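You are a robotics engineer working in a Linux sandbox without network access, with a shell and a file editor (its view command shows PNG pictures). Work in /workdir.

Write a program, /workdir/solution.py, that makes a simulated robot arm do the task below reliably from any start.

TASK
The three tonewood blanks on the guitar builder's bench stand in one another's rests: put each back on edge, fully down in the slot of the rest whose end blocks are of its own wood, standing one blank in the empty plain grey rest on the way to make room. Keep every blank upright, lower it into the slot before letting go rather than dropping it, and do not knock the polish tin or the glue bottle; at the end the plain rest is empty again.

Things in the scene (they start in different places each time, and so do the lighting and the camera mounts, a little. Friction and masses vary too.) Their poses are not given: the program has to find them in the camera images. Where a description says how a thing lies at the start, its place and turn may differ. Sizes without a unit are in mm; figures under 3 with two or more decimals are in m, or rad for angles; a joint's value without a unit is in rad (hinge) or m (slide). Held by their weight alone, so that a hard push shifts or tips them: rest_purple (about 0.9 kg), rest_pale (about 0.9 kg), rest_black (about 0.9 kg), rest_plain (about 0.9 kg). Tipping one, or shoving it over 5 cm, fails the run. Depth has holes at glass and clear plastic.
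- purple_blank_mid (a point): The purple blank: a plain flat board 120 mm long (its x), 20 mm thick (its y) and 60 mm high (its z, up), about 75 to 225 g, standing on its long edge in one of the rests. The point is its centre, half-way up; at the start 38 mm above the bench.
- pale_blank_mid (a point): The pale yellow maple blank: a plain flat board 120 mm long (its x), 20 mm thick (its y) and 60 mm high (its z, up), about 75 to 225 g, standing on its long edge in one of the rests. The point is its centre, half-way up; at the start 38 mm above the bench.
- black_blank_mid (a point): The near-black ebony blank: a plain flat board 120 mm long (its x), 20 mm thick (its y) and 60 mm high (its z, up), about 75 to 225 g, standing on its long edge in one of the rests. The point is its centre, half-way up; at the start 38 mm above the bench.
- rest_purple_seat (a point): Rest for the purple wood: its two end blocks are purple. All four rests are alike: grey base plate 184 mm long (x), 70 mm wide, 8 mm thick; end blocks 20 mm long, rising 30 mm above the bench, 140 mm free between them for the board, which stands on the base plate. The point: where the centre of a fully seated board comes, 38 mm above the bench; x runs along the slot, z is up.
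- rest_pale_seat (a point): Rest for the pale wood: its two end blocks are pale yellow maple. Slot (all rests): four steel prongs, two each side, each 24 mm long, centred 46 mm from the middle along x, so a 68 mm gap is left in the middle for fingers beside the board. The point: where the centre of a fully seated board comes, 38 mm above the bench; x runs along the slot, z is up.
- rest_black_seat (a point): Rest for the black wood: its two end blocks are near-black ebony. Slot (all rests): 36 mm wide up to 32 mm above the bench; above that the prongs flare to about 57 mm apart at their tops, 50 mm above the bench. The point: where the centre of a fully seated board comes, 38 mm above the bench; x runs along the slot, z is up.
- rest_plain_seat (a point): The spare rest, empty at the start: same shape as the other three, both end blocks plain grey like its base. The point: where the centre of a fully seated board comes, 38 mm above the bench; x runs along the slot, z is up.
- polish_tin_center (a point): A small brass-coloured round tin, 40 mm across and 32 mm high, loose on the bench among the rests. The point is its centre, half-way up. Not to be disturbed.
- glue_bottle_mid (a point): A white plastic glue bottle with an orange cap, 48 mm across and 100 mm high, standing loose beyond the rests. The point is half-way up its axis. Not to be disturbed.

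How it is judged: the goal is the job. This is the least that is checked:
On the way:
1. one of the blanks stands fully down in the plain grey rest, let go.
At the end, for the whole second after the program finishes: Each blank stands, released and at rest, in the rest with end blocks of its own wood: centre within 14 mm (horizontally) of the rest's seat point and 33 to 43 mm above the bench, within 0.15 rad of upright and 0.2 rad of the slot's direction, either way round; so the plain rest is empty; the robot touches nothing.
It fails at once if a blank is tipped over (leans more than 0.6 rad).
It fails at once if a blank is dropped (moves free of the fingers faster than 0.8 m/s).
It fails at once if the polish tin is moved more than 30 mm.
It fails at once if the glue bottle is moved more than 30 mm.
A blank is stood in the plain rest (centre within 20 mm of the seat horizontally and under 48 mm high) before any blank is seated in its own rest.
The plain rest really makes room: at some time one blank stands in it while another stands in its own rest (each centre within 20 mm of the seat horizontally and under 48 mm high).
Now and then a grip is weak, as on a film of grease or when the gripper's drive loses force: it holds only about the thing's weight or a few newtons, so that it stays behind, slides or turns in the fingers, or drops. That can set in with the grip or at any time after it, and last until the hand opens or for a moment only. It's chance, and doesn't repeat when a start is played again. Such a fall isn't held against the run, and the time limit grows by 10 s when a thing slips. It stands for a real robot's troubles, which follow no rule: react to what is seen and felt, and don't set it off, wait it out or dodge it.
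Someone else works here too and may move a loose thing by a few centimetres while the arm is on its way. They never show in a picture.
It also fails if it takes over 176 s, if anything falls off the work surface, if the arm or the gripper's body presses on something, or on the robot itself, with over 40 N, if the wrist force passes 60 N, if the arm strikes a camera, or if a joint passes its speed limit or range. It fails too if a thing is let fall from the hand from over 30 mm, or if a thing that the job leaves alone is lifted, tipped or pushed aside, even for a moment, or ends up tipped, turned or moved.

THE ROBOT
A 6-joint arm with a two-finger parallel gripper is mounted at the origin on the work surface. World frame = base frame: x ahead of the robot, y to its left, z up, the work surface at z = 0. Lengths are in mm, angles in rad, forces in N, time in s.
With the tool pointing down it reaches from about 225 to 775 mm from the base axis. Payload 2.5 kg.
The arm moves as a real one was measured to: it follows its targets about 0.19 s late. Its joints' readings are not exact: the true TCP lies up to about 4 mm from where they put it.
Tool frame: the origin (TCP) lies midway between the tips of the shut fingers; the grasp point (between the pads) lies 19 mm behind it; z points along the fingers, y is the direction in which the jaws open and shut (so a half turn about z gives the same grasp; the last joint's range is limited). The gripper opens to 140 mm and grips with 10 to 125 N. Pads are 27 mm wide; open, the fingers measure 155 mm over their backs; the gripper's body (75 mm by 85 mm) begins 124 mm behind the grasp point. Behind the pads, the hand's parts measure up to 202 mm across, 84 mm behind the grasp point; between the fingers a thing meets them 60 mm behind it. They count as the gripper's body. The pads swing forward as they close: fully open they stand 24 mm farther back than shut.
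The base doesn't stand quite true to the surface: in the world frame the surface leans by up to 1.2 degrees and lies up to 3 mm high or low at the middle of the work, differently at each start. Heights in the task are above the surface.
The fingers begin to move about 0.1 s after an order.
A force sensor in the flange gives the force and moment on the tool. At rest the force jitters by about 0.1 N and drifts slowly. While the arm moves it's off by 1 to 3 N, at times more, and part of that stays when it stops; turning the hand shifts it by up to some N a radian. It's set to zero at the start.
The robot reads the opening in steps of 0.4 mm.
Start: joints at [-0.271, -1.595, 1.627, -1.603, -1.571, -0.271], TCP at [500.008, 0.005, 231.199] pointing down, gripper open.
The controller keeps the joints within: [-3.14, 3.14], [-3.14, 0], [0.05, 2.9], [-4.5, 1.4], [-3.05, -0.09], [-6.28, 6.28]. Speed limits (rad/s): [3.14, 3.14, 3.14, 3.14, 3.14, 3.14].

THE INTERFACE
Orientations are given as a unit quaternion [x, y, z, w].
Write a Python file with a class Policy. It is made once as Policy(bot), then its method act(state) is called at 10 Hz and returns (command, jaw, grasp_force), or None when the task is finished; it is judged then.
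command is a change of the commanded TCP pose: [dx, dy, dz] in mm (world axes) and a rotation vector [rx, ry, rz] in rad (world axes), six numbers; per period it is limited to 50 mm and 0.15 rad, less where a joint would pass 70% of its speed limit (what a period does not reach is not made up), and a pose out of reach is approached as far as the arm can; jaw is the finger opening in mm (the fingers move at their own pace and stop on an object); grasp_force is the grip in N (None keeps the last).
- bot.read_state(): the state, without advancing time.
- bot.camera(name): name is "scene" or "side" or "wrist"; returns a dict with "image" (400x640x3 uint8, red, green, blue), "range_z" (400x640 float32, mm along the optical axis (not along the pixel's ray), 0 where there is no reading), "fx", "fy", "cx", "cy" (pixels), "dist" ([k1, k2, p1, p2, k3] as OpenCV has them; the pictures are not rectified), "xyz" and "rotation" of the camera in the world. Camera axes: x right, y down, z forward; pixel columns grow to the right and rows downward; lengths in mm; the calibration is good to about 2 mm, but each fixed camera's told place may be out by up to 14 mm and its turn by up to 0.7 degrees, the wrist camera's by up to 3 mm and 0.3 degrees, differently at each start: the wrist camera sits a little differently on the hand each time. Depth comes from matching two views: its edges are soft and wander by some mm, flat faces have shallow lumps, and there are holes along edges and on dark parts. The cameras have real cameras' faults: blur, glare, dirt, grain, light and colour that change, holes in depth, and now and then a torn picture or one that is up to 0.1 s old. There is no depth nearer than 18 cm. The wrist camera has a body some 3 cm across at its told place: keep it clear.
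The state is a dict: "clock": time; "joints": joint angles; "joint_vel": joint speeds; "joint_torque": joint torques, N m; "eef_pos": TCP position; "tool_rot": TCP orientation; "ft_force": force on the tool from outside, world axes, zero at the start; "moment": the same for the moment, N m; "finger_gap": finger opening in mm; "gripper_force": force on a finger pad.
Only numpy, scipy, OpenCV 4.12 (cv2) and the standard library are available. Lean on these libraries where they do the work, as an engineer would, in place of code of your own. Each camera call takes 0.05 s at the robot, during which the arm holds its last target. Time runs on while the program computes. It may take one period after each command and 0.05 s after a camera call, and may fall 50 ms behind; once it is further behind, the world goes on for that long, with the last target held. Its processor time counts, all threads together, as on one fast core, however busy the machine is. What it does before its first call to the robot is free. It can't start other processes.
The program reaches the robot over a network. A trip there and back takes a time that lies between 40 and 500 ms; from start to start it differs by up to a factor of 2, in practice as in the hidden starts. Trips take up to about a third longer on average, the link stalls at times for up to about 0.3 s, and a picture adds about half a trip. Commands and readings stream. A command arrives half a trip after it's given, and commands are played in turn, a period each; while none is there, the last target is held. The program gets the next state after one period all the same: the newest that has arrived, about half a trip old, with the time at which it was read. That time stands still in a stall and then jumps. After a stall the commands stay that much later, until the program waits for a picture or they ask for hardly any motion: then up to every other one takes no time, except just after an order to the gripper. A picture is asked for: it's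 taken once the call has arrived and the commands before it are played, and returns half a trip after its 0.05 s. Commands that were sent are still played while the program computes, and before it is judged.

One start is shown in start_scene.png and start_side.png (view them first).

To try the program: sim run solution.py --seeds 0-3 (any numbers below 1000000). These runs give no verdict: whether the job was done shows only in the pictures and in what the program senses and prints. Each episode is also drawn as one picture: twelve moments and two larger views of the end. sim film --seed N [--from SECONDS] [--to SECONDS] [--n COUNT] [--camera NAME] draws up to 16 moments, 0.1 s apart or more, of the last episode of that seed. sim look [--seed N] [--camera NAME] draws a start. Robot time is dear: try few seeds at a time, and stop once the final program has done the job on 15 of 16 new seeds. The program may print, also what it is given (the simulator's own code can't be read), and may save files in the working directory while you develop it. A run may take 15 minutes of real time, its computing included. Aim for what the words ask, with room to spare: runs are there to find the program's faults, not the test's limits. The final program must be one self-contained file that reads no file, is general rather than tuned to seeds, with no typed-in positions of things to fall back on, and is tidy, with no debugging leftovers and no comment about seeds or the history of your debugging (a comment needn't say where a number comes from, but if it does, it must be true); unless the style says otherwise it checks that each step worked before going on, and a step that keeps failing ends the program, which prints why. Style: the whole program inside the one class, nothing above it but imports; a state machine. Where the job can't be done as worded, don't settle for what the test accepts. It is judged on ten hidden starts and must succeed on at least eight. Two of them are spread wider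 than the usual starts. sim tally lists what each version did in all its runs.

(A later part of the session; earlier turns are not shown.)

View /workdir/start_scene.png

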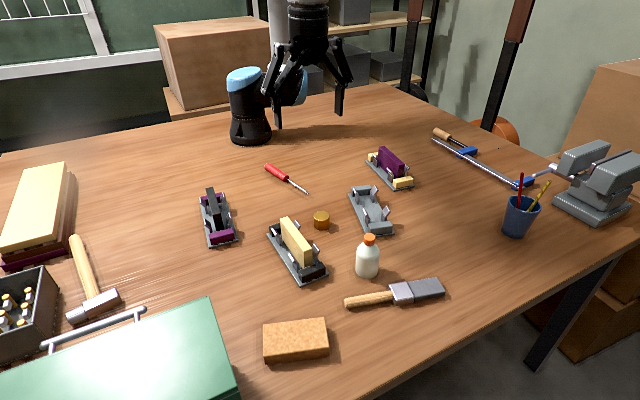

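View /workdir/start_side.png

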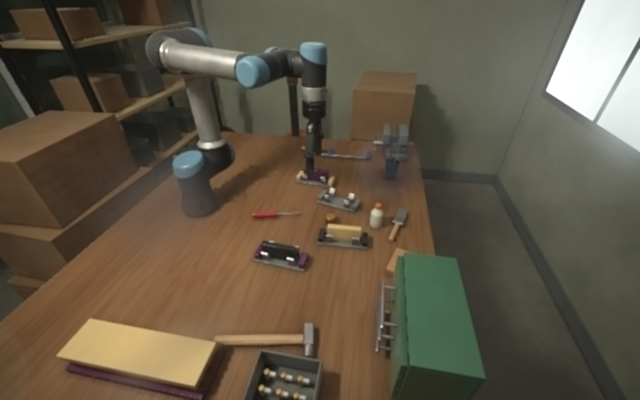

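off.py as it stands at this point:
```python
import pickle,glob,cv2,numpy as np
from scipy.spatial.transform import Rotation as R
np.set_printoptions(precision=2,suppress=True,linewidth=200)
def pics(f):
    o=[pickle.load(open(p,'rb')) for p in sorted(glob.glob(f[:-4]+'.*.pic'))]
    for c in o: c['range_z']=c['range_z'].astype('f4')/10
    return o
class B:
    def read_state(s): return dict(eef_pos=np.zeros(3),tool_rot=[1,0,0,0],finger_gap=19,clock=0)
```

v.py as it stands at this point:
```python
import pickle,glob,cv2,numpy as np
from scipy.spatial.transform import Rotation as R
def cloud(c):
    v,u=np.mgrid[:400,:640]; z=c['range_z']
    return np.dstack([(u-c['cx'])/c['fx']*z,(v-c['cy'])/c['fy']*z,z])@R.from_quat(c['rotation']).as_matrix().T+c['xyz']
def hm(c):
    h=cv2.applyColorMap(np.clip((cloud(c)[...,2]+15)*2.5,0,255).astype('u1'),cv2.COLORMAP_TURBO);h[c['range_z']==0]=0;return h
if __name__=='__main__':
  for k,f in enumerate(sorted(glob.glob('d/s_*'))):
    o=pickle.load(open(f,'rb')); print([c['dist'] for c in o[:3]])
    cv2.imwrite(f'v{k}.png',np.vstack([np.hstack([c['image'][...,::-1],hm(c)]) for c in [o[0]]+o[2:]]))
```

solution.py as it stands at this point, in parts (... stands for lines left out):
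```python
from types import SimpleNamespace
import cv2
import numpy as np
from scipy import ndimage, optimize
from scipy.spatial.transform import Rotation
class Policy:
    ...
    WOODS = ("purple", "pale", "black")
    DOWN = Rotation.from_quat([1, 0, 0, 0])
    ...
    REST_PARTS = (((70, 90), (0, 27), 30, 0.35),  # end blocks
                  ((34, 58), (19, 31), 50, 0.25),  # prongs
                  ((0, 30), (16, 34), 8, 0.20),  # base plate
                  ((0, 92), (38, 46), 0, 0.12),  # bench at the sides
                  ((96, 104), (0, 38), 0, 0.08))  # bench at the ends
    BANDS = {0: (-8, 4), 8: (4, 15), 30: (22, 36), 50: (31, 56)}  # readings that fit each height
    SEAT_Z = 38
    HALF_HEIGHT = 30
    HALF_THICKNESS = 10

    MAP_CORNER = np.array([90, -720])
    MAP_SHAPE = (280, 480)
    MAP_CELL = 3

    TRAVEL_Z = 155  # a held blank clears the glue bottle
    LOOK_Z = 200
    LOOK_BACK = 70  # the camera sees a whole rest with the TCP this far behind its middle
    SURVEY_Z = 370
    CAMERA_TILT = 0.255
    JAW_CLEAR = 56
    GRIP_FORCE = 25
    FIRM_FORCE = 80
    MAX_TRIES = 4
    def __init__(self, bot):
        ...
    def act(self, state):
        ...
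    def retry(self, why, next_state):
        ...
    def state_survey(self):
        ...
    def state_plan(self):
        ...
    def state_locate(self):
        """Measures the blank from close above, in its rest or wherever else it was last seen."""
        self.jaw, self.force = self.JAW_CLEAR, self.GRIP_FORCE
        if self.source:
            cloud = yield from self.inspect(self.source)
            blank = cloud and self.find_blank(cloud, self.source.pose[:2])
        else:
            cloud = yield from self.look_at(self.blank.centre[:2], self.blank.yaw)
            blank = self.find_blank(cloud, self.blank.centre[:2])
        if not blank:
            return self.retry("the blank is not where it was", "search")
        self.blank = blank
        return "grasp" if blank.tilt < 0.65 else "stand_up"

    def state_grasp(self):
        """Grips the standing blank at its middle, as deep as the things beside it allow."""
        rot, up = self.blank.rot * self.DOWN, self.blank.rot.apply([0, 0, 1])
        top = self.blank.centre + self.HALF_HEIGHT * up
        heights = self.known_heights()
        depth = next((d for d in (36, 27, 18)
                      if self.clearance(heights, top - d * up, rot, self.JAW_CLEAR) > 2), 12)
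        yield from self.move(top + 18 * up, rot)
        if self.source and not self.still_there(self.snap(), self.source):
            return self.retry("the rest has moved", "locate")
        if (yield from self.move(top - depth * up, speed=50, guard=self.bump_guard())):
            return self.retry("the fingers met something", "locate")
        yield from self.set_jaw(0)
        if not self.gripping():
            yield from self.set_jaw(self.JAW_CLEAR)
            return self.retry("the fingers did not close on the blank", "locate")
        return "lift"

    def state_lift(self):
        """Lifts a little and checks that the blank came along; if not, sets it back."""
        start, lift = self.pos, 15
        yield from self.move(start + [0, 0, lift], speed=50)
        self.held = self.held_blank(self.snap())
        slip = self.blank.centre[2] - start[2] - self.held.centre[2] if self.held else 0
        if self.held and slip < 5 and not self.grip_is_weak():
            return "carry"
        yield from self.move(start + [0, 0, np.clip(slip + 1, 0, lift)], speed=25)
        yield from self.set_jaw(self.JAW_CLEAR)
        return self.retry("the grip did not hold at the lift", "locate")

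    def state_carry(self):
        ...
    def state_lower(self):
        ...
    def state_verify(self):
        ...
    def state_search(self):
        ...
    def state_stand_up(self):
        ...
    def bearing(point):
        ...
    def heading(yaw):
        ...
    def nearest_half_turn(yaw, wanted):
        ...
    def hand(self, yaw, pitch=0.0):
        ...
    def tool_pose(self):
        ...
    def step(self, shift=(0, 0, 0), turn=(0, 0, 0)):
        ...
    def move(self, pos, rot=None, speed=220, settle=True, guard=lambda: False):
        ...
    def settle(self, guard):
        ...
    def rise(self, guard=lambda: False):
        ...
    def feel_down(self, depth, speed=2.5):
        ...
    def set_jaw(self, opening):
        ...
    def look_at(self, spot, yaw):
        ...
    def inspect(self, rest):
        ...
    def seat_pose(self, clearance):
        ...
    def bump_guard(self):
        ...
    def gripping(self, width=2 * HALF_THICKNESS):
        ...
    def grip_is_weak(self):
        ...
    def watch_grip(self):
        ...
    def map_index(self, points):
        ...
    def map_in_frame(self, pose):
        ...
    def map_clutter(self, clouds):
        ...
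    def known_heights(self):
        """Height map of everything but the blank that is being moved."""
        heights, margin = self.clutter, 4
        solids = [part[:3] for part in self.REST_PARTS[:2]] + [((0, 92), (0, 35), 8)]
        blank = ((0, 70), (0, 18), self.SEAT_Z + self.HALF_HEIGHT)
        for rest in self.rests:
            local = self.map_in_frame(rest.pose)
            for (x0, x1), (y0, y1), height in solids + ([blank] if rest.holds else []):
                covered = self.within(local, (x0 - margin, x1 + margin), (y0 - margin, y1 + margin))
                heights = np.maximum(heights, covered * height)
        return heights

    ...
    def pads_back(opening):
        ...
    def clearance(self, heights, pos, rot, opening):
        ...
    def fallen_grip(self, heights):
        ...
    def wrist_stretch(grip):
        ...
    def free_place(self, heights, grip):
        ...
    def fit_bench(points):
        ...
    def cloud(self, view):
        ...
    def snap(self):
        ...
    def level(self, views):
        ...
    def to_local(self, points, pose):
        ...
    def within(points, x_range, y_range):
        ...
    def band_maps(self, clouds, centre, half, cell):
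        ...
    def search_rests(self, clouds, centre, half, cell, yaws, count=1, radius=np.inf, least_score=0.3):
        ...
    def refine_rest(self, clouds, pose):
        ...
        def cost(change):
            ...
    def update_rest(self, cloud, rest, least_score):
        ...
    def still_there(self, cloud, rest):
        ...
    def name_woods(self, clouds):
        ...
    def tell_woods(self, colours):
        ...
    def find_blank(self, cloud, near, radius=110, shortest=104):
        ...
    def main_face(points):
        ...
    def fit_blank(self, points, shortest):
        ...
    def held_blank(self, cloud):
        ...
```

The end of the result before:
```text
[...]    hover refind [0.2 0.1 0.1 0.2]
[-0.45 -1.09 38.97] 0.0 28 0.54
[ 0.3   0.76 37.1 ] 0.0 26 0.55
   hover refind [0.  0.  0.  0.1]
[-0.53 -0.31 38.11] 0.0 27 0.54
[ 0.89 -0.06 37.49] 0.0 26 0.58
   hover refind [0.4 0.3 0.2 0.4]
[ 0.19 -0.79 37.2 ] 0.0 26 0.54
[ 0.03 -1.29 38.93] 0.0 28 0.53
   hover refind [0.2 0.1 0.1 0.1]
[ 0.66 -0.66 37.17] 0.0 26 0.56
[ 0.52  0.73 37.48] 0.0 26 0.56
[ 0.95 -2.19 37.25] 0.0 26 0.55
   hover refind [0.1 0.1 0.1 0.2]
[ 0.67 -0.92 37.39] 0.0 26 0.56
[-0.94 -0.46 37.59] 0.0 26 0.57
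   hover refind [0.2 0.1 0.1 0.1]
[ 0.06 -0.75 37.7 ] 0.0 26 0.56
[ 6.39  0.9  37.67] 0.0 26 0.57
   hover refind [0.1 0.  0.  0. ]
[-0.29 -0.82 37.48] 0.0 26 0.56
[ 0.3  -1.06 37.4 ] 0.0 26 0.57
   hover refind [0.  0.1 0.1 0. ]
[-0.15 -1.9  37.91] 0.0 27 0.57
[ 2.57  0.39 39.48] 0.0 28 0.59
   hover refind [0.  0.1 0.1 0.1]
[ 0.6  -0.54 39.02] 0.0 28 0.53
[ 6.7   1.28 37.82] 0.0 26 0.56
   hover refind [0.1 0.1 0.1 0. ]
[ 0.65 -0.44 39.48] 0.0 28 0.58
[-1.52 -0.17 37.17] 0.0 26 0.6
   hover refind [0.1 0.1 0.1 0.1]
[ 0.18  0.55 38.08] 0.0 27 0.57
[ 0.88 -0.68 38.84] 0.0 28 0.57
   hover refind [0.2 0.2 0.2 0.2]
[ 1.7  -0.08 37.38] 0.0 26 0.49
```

```bash
cd /workdir; mkdir -p old; mv d/r_* old/; cat > inj.py <<'E'

Dbg=Policy
class Policy(Dbg):
    n=0; at=int(np.random.default_rng().integers(9,26))
    def act(s,st):
        r=super().act(st)
        if r and (s.running.__name__=='state_carry' or s.n>=s.at):
            s.n+=1
            if s.at<=s.n<s.at+4: return r[0],23,r[2]
        return r
E
cat solution.py tail.py inj.py > droptest.py; time sim run droptest.py --seeds 10-13
```

```text
seed 10: stopped at 6.30 s: the program stopped with an error, or used up its computing time (6.3 s)
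  peaks (forces smoothed over 0.04 s; joint_speed as a share of its limit): {'wrist_N': 0.9, 'joint_speed': 0.23}
  printed:
    Traceback (most recent call last):
      File "/workdir/droptest.py", line 727, in act
        r=super().act(st)
      File "/workdir/droptest.py", line 714, in act
        try: r=super().act(st)
               ~~~~~~~~~~~^^^^
      File "/workdir/droptest.py", line 67, in act
        return next(self.running), self.jaw, self.force
               ~~~~^^^^^^^^^^^^^^
      File "/workdir/droptest.py", line 101, in state_survey
        if not self.name_woods(clouds):
               ~~~~~~~~~~~~~~~^^^^^^^^
      File "/workdir/droptest.py", line 612, in name_woods
        blank = slot & (abs(local[:, 2] - self.SEATED_TOP) < 5)
                                          ^^^^^^^^^^^^^^^
    AttributeError: 'Policy' object has no attribute 'SEATED_TOP'
    d/r_1799188645075_217.pkl
    | 0.0 survey 
seed 11: stopped at 6.15 s: the program stopped with an error, or used up its computing time (6.15 s)
  peaks (forces smoothed over 0.04 s; joint_speed as a share of its limit): {'wrist_N': 0.89, 'joint_speed': 0.23}
  printed:
    Traceback (most recent call last):
      File "/workdir/droptest.py", line 727, in act
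        r=super().act(st)
      File "/workdir/droptest.py", line 714, in act
        try: r=super().act(st)
               ~~~~~~~~~~~^^^^
      File "/workdir/droptest.py", line 67, in act
        return next(self.running), self.jaw, self.force
               ~~~~^^^^^^^^^^^^^^
      File "/workdir/droptest.py", line 101, in state_survey
        if not self.name_woods(clouds):
               ~~~~~~~~~~~~~~~^^^^^^^^
      File "/workdir/droptest.py", line 612, in name_woods
        blank = slot & (abs(local[:, 2] - self.SEATED_TOP) < 5)
                                          ^^^^^^^^^^^^^^^
    AttributeError: 'Policy' object has no attribute 'SEATED_TOP'
    d/r_1799188644822_984.pkl
    | 0.0 survey 
seed 12: stopped at 6.47 s: the program stopped with an error, or used up its computing time (6.47 s)
  peaks (forces smoothed over 0.04 s; joint_speed as a share of its limit): {'wrist_N': 0.9, 'joint_speed': 0.23}
  printed:
    Traceback (most recent call last):
      File "/workdir/droptest.py", line 727, in act
        r=super().act(st)
      File "/workdir/droptest.py", line 714, in act
        try: r=super().act(st)
               ~~~~~~~~~~~^^^^
      File "/workdir/droptest.py", line 67, in act
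        return next(self.running), self.jaw, self.force
               ~~~~^^^^^^^^^^^^^^
      File "/workdir/droptest.py", line 101, in state_survey
        if not self.name_woods(clouds):
               ~~~~~~~~~~~~~~~^^^^^^^^
      File "/workdir/droptest.py", line 612, in name_woods
        blank = slot & (abs(local[:, 2] - self.SEATED_TOP) < 5)
                                          ^^^^^^^^^^^^^^^
    AttributeError: 'Policy' object has no attribute 'SEATED_TOP'
    d/r_1799188644819_84.pkl
    | 0.0 survey 
seed 13: stopped at 6.49 s: the program stopped with an error, or used up its computing time (6.49 s)
  peaks (forces smoothed over 0.04 s; joint_speed as a share of its limit): {'wrist_N': 0.88, 'joint_speed': 0.23}
  printed:
    Traceback (most recent call last):
      File "/workdir/droptest.py", line 727, in act
        r=super().act(st)
      File "/workdir/droptest.py", line 714, in act
        try: r=super().act(st)
               ~~~~~~~~~~~^^^^
      File "/workdir/droptest.py", line 67, in act
        return next(self.running), self.jaw, self.force
               ~~~~^^^^^^^^^^^^^^
      File "/workdir/droptest.py", line 101, in state_survey
        if not self.name_woods(clouds):
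               ~~~~~~~~~~~~~~~^^^^^^^^
      File "/workdir/droptest.py", line 612, in name_woods
        blank = slot & (abs(local[:, 2] - self.SEATED_TOP) < 5)
                                          ^^^^^^^^^^^^^^^
    AttributeError: 'Policy' object has no attribute 'SEATED_TOP'
    d/r_1799188645340_407.pkl
    | 0.0 survey 
seed 10 drawn, picture: /workdir/pics/film_17_10.png
seed 11 drawn, picture: /workdir/pics/film_17_11.png
seed 12 drawn, picture: /workdir/pics/film_17_12.png
seed 13 drawn, picture: /workdir/pics/film_17_13.png
4 run

real	0m15.837s
user	0m0.052s
sys	0m0.004s
```

```bash
cd /workdir; rm d/r_*; sed -i 's/^    HALF_THICKNESS = 10/&\n    SEATED_TOP = SEAT_Z + HALF_HEIGHT/; s/(0, 18), self.SEAT_Z + self.HALF_HEIGHT)/(0, 18), self.SEATED_TOP)/' solution.py
cat > lint.py <<'E'
import re
from off import B
from solution import Policy
p=Policy(B()); print('missing:',[n for n in set(re.findall(r'self\.(\w+)',open('solution.py').read())) if not hasattr(p,n)])
E
python3 lint.py; cat solution.py tail.py inj.py > droptest.py; time sim run droptest.py --seeds 10-11
```

```text
missing: []
seed 10: ran (40.47 s, 2.51 s of it while the program computed)
  peaks (forces smoothed over 0.04 s; joint_speed as a share of its limit): {'wrist_N': 3.65, 'joint_speed': 0.51}
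  printed:
    d/r_1799188664391_281.pkl
    | 0.0 survey | 6.0 plan | 7.2 locate blank 3315 (array([460.91, -33.12,  37.05]), array([0.27, 0.  , 0.  ])) | 9.3 grasp d [-0.46  1.49  0.  ] | 13.8 lift held [0.93 1.34 5.73 0.01] | 14.6 carry 17.7 s: the blank fell from the fingers, trying again
    | 17.7 search blank 2911 (array([ 597.73, -209.02,   39.8 ]), array([ 0.29,  0.05, -0.6 ])) | 20.2 verify blank 7514 (array([ 597.52, -212.27,   38.86]), array([ 0.34, -0.  , -0.62])) 22.6 s: the blank is not fully seated, trying again
    | 22.6 locate blank 7500 (array([ 597.24, -212.06,   38.7 ]), array([ 0.33, -0.01, -0.63])) | 23.4 grasp d [0. 0. 0.] 25.4 s: the rest has moved, trying again
    | 25.4 locate blank 7606 (array([ 597.45, -212.34,   39.14]), array([ 0.34,  0.  , -0.63])) | 27.9 grasp d [0. 0. 0.] 29.9 s: the rest has moved, trying again
    | 29.9 locate blank 7505 (array([ 597.35, -212.24,   38.98]), array([ 0.33,  0.01, -0.62])) | 32.5 grasp d [0. 0. 0.] 34.4 s: the rest has moved, trying again
    | 34.4 locate blank 7560 (array([ 597.68, -211.91,   38.82]), array([ 0.34, -0.  , -0.6 ])) | 36.8 grasp d [0. 0. 0.] 38.8 s: giving up, the rest has moved
seed 11: ran (39.3 s, 2.78 s of it while the program computed)
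  peaks (forces smoothed over 0.04 s; joint_speed as a share of its limit): {'wrist_N': 5.24, 'joint_speed': 0.39}
  printed:
    d/r_1799188664258_903.pkl
    | 0.0 survey | 5.9 plan | 7.2 locate blank 3443 (array([660.08, -90.33,  37.57]), array([-0.41,  0.  ,  0.  ])) | 9.7 grasp d [0.42 2.14 0.  ] | 13.8 lift held [ 0.86 -1.97  6.34  0.01] | 14.6 carry 17.4 s: the blank fell from the fingers, trying again
    | 17.4 search blank 3412 (array([ 414.34, -257.68,   38.69]), array([0.22, 0.02, 0.55])) | 19.8 verify blank 6915 (array([ 416.19, -260.86,   39.76]), array([ 0.2 , -0.01,  0.56])) 22.0 s: the blank is not fully seated, trying again
    | 22.0 locate blank 6850 (array([ 416.42, -260.82,   39.83]), array([0.21, 0.02, 0.56])) | 23.0 grasp d [0. 0. 0.] 24.8 s: the rest has moved, trying again
    | 24.8 locate blank 6875 (array([ 416.31, -260.72,   39.91]), array([ 0.2 , -0.01,  0.57])) | 27.3 grasp d [0. 0. 0.] 29.1 s: the rest has moved, trying again
    | 29.1 locate blank 6859 (array([ 416.43, -260.43,   39.47]), array([0.21, 0.  , 0.56])) | 31.6 grasp d [0. 0. 0.] 33.5 s: the rest has moved, trying again
    | 33.5 locate blank 6922 (array([ 416.74, -260.76,   39.96]), array([ 0.2 , -0.02,  0.56])) | 35.9 grasp d [0. 0. 0.] 37.7 s: giving up, the rest has moved
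seed 10 drawn, picture: /workdir/pics/film_19_10.png
seed 11 drawn, picture: /workdir/pics/film_19_11.png
2 run

real	0m55.080s
user	0m0.036s
sys	0m0.009s
```

View /workdir/pics/film_19_10.png

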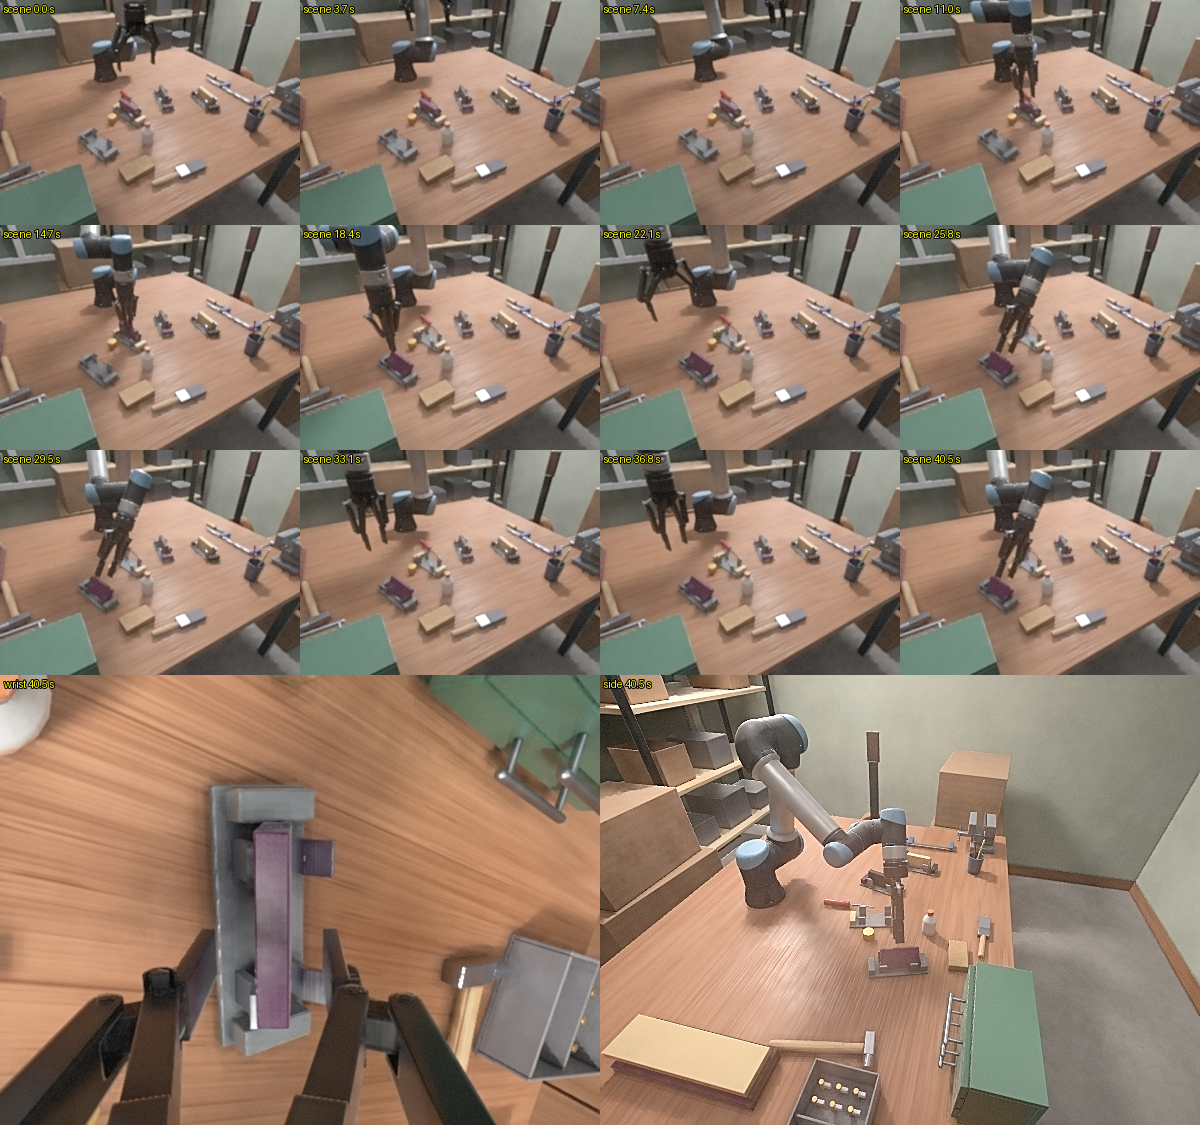

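```bash
cd /workdir; python3 - <<'E'
s=open('solution.py').read()
def rep(a,b):
    global s
    assert a in s,a; s=s.replace(a,b)
rep('if self.source and not self.still_there(self.snap(), self.source):','if self.source and self.blank.tilt < 0.1 and not self.still_there(self.snap(), self.source):')
rep('blank.tilt < 0.65','blank.tilt < 0.8')
rep('''        slip = self.blank.centre[2] - start[2] - self.held.centre[2] if self.held else 0
''','''        expected = self.blank.rot.inv().apply(self.blank.centre - start)
        slip = expected[2] - self.held.centre[2] if self.held else 0
''')
open('solution.py','w').write(s)
from v import *
o=pickle.load(open(sorted(glob.glob('d/s_*'))[1],'rb'))
P=np.vstack([cloud(c)[c['range_z']>0] for c in o[:2]])
print('    ',list(range(-600,600,100)))
for x in range(600,950,50): print(x,[int(np.percentile(np.r_[0,P[(abs(P[:,0]-x-25)<25)&(abs(P[:,1]-y-50)<50),2]],99)) for y in range(-600,600,100)])
E
sed -i 's/integers(9,26)/integers(11,18)/' inj.py; cat >> inj.py <<'E'
    def state_plan(s):
        if s.n: print('RECOVERED'); return 'end'
        return (yield from super().state_plan())
E
cat solution.py tail.py inj.py > droptest.py; time sim run droptest.py --seeds 10-15
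```

```text
     [-600, -500, -400, -300, -200, -100, 0, 100, 200, 300, 400, 500]
600 [67, 30, 34, 7, 9, 76, 43, 79, 80, 21, 21, 35]
650 [0, 1, 4, 22, 26, 77, 15, 51, 75, 21, 21, 45]
700 [0, 138, 119, 25, 62, 82, 14, 17, 17, 19, 27, 160]
750 [166, 173, 175, 128, 92, 106, 14, 16, 18, 128, 105, 174]
800 [180, 182, 184, 160, 35, 12, 32, 33, 19, 97, 150, 169]
850 [179, 182, 184, 174, 11, 29, 31, 27, 18, 21, 23, 170]
900 [180, 181, 184, 175, 11, 12, 15, 16, 19, 21, 22, 23]
seed 10: ran (35.83 s, 1.57 s of it while the program computed)
  peaks (forces smoothed over 0.04 s; joint_speed as a share of its limit): {'wrist_N': 5.19, 'joint_speed': 0.23}
  printed:
    d/r_1799188733922_443.pkl
    | 0.0 survey | 6.0 plan | 7.2 locate blank 3315 (array([460.91, -33.12,  37.05]), array([0.27, 0.  , 0.  ])) | 9.3 grasp d [-0.67  1.48  0.01] | 13.7 lift held [0.99 1.45 5.55 0.01] | 14.5 carry 16.6 s: the blank fell from the fingers, trying again
    | 16.6 search blank 1573 (array([ 565.52, -109.78,   29.37]), array([0.24, 0.  , 0.  ])) | 18.5 locate blank 3147 (array([ 563.16, -110.99,   29.19]), array([0.24, 0.  , 0.  ])) | 20.6 grasp | 24.4 lift held [0.69 1.37 5.47 0.01] | 25.2 carry held [0.61 1.26 5.82 0.01] d [-2.21 -0.01  0.  ] | 28.2 lower | 31.9 verify blank 3425 (array([ 591.85, -223.39,   37.63]), array([0.33, 0.  , 0.  ])) 34.1 s: purple blank stands in the plain rest, [-0.8  1.1 -0.2] mm from the seat
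    RECOVERED
    | 34.1 plan 
seed 11: ran (104.93 s, 3.12 s of it while the program computed)
  peaks (forces smoothed over 0.04 s; joint_speed as a share of its limit): {'wrist_N': 36.68, 'joint_speed': 0.58}
  printed:
    d/r_1799188733760_124.pkl
    | 0.0 survey | 5.9 plan | 7.0 locate blank 3474 (array([659.94, -90.57,  37.57]), array([-0.41,  0.  ,  0.  ])) | 9.4 grasp d [ 0.52  2.22 -0.  ] | 13.6 lift held [ 0.73 -2.05  6.33  0.01] | 14.3 carry 16.3 s: the blank fell from the fingers, trying again
    | 16.3 search blank 3378 (array([ 616.82, -193.64,    9.43]), array([ 0.28, -0.  ,  1.56])) | 18.1 locate blank 7716 (array([ 620.88, -193.28,    9.76]), array([ 0.28, -0.  ,  1.57])) | 20.3 stand_up | 34.0 locate 40.1 s: the blank is not where it was, trying again
    | 40.1 search blank 3334 (array([ 324.02, -112.14,    9.48]), array([ 0.64,  0.  , -1.56])) | 41.8 locate blank 7611 (array([ 327.15, -115.47,    9.72]), array([0.67, 0.  , 1.57])) | 44.7 stand_up | 57.1 locate 61.1 s: the blank is not where it was, trying again
    | 61.1 search blank 3284 (array([ 293.89, -121.31,    9.21]), array([0.78, 0.  , 1.57])) | 62.8 locate blank 7603 (array([ 297.6 , -124.07,    9.68]), array([0.77, 0.  , 1.56])) | 65.7 stand_up | 78.0 locate 82.0 s: the blank is not where it was, trying again
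    | 82.0 search blank 3308 (array([ 291.28, -119.9 ,    9.19]), array([0.81, 0.  , 1.56])) | 83.7 locate blank 7654 (array([ 295.71, -123.06,    9.57]), array([0.82, 0.01, 1.56])) | 86.6 stand_up | 99.4 locate 103.4 s: giving up, the blank is not where it was
seed 12: ran (27.87 s, 2.24 s of it while the program computed)
  peaks (forces smoothed over 0.04 s; joint_speed as a share of its limit): {'wrist_N': 3.6, 'joint_speed': 0.33}
  printed:
    d/r_1799188733822_995.pkl
    | 0.0 survey | 6.2 plan | 7.2 locate blank 3238 (array([583.18, 281.4 ,  34.63]), array([-0.31,  0.  ,  0.  ])) | 9.2 grasp d [-0.29  0.46  0.01] | 13.6 lift held [ 1.5  -0.47  5.8   0.02] | 14.4 carry 16.8 s: the blank fell from the fingers, trying again
    | 16.8 search blank 3794 (array([440.87, 190.6 ,  45.96]), array([-0.59, -0.5 ,  1.57])) | 19.1 verify blank 8099 (array([441.38, 189.39,  43.98]), array([-0.6 , -0.5 ,  1.56])) 21.4 s: the blank is not fully seated, trying again
    | 21.4 locate blank 8680 (array([441.04, 189.81,  44.04]), array([-0.6 , -0.5 ,  1.56])) 23.1 s: there is no room to pick up the fallen blank, trying again
    blank 8561 (array([441.21, 189.77,  43.59]), array([-0.63, -0.5 , -1.56])) 24.6 s: there is no room to pick up the fallen blank, trying again
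    blank 8672 (array([441.07, 189.71,  43.88]), array([-0.61, -0.5 ,  1.56])) 25.5 s: there is no room to pick up the fallen blank, trying again
    blank 8634 (array([441.01, 189.78,  43.78]), array([-0.62, -0.5 , -1.57])) 26.1 s: giving up, there is no room to pick up the fallen blank
    | 26.1 stand_up 
seed 13: stopped at 36.74 s: the force at the wrist passed 60 N (36.74 s, 3.16 s of it while the program computed)
  peaks (forces smoothed over 0.04 s; joint_speed as a share of its limit): {'wrist_N': 60.57, 'joint_speed': 0.33}; upsets: ['rest_plain was moved 32 mm at 10.4 s']
  printed:
    d/r_1799188734040_180.pkl
    | 0.0 survey | 6.2 plan | 7.5 locate blank 3449 (array([557.64, 186.81,  36.45]), array([0.03, 0.  , 0.  ])) | 9.1 grasp d [-0.71  1.69 -0.  ] | 13.5 lift held [ 0.23 -2.26  5.26  0.01] | 14.3 carry 16.9 s: the blank fell from the fingers, trying again
    | 16.9 search blank 5057 None blank 785 None blank 4643 None blank 654 None blank 594 None blank 5134 None blank 277 None 25.2 s: the blank was not found, trying again
    blank 5197 None blank 275 None blank 4171 (array([556.48, 409.65,  42.61]), array([ 0.37, -0.37, -1.28])) | 29.4 locate blank 9920 (array([565.7 , 411.3 ,  43.31]), array([ 0.43, -0.39, -1.28])) | 31.8 stand_up 36.5 s: the fingers met something, trying again
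    | 36.5 locate 
seed 14: ran (106.37 s, 3.19 s of it while the program computed)
  peaks (forces smoothed over 0.04 s; joint_speed as a share of its limit): {'wrist_N': 34.81, 'joint_speed': 0.55}
  printed:
    d/r_1799188769416_960.pkl
    | 0.0 survey | 5.9 plan | 7.2 locate blank 3568 (array([ 623.67, -131.36,   37.82]), array([0.17, 0.  , 0.  ])) | 9.8 grasp d [-0.74  1.66  0.  ] | 14.0 lift held [ 0.32 -1.29  6.22  0.01] | 14.8 carry 17.1 s: the blank fell from the fingers, trying again
    | 17.1 search blank 3431 (array([ 546.4 , -227.18,   10.79]), array([-0.05, -0.01, -1.55])) | 19.2 locate blank 7704 (array([ 546.8 , -226.67,   10.24]), array([-0.05, -0.  ,  1.57])) | 21.4 stand_up | 36.9 locate 41.1 s: the blank is not where it was, trying again
    | 41.1 search blank 3293 (array([226.9 , 263.72,   9.29]), array([-0.25,  0.01,  1.56])) | 42.8 locate blank 7632 (array([223.4 , 263.43,   9.8 ]), array([-0.26,  0.  , -1.57])) | 45.8 stand_up | 60.6 locate 64.8 s: the blank is not where it was, trying again
    | 64.8 search blank 3327 (array([227.18, 261.34,   9.07]), array([-0.36,  0.01, -1.55])) | 66.5 locate blank 7676 (array([224.73, 262.35,   9.68]), array([-0.38,  0.  , -1.57])) | 69.4 stand_up | 84.5 locate 88.7 s: the blank is not where it was, trying again
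    | 88.7 search blank 3234 (array([223.55, 254.65,   9.12]), array([ 1.96, -0.  , -1.57])) | 90.4 locate blank 7655 (array([227.6 , 255.93,   9.72]), array([1.97, 0.  , 1.57])) | 93.3 stand_up 100.6 s: the fingers did not hold the fallen blank, trying again
    | 100.6 locate 104.8 s: giving up, the blank is not where it was
seed 15: ran (92.6 s, 2.62 s of it while the program computed)
  peaks (forces smoothed over 0.04 s; joint_speed as a share of its limit): {'wrist_N': 27.53, 'joint_speed': 0.41}
  printed:
    d/r_1799188779505_852.pkl
    | 0.0 survey | 6.1 plan | 7.4 locate blank 3370 (array([479.78, -61.6 ,  35.77]), array([0.26, 0.  , 0.  ])) | 9.7 grasp d [0.09 1.29 0.  ] | 14.0 lift held [2.22 2.04 4.82 0.01] | 14.8 carry 16.8 s: the blank fell from the fingers, trying again
    | 16.8 search blank 3167 (array([ 481.06, -151.74,   14.57]), array([ 0.28, -0.  ,  1.41])) | 19.0 locate blank 6957 (array([ 481.77, -153.18,   12.61]), array([0.28, 0.  , 1.41])) | 21.2 stand_up | 36.7 locate 40.9 s: the blank is not where it was, trying again
    | 40.9 search blank 3279 (array([ 375.86, -395.49,   10.64]), array([-0.03, -0.01, -1.57])) | 42.7 locate blank 7377 (array([ 375.41, -397.16,    9.04]), array([-0.04,  0.  ,  1.56])) | 45.0 stand_up | 61.3 locate 65.5 s: the blank is not where it was, trying again
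    | 65.5 search blank 3291 (array([ 343.75, -393.43,   10.79]), array([ 0.14, -0.  ,  1.57])) | 67.2 locate blank 7413 (array([ 344.11, -395.17,    8.95]), array([0.14, 0.  , 1.57])) | 70.0 stand_up | 81.9 locate 84.2 s: the blank is not where it was, trying again
    | 84.2 search blank 2446 (array([ 333.22, -312.18,   10.19]), array([-0.54, -0.01, -1.56])) | 86.0 locate blank 5609 (array([ 334.64, -313.01,    8.59]), array([-0.53, -0.  ,  1.57])) 88.3 s: there is no room to pick up the fallen blank, trying again
    blank 5627 (array([ 334.61, -313.41,    8.54]), array([-0.55, -0.  ,  1.56])) 89.2 s: there is no room to pick up the fallen blank, trying again
    blank 5603 (array([ 334.52, -312.96,    8.72]), array([-0.54, -0.  ,  1.56])) 90.2 s: there is no room to pick up the fallen blank, trying again
    blank 5595 (array([ 334.38, -312.89,    8.55]), array([-0.55, -0.  ,  1.57])) 91.0 s: giving up, there is no room to pick up the fallen blank
    | 91.0 stand_up 
seed 10 drawn, picture: /workdir/pics/film_25_10.png
seed 11 drawn, picture: /workdir/pics/film_25_11.png
seed 12 drawn, picture: /workdir/pics/film_25_12.png
seed 13 drawn, picture: /workdir/pics/film_25_13.png
seed 14 drawn, picture: /workdir/pics/film_25_14.png
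seed 15 drawn, picture: /workdir/pics/film_25_15.png
6 run

real	3m8.867s
user	0m0.048s
sys	0m0.012s
```

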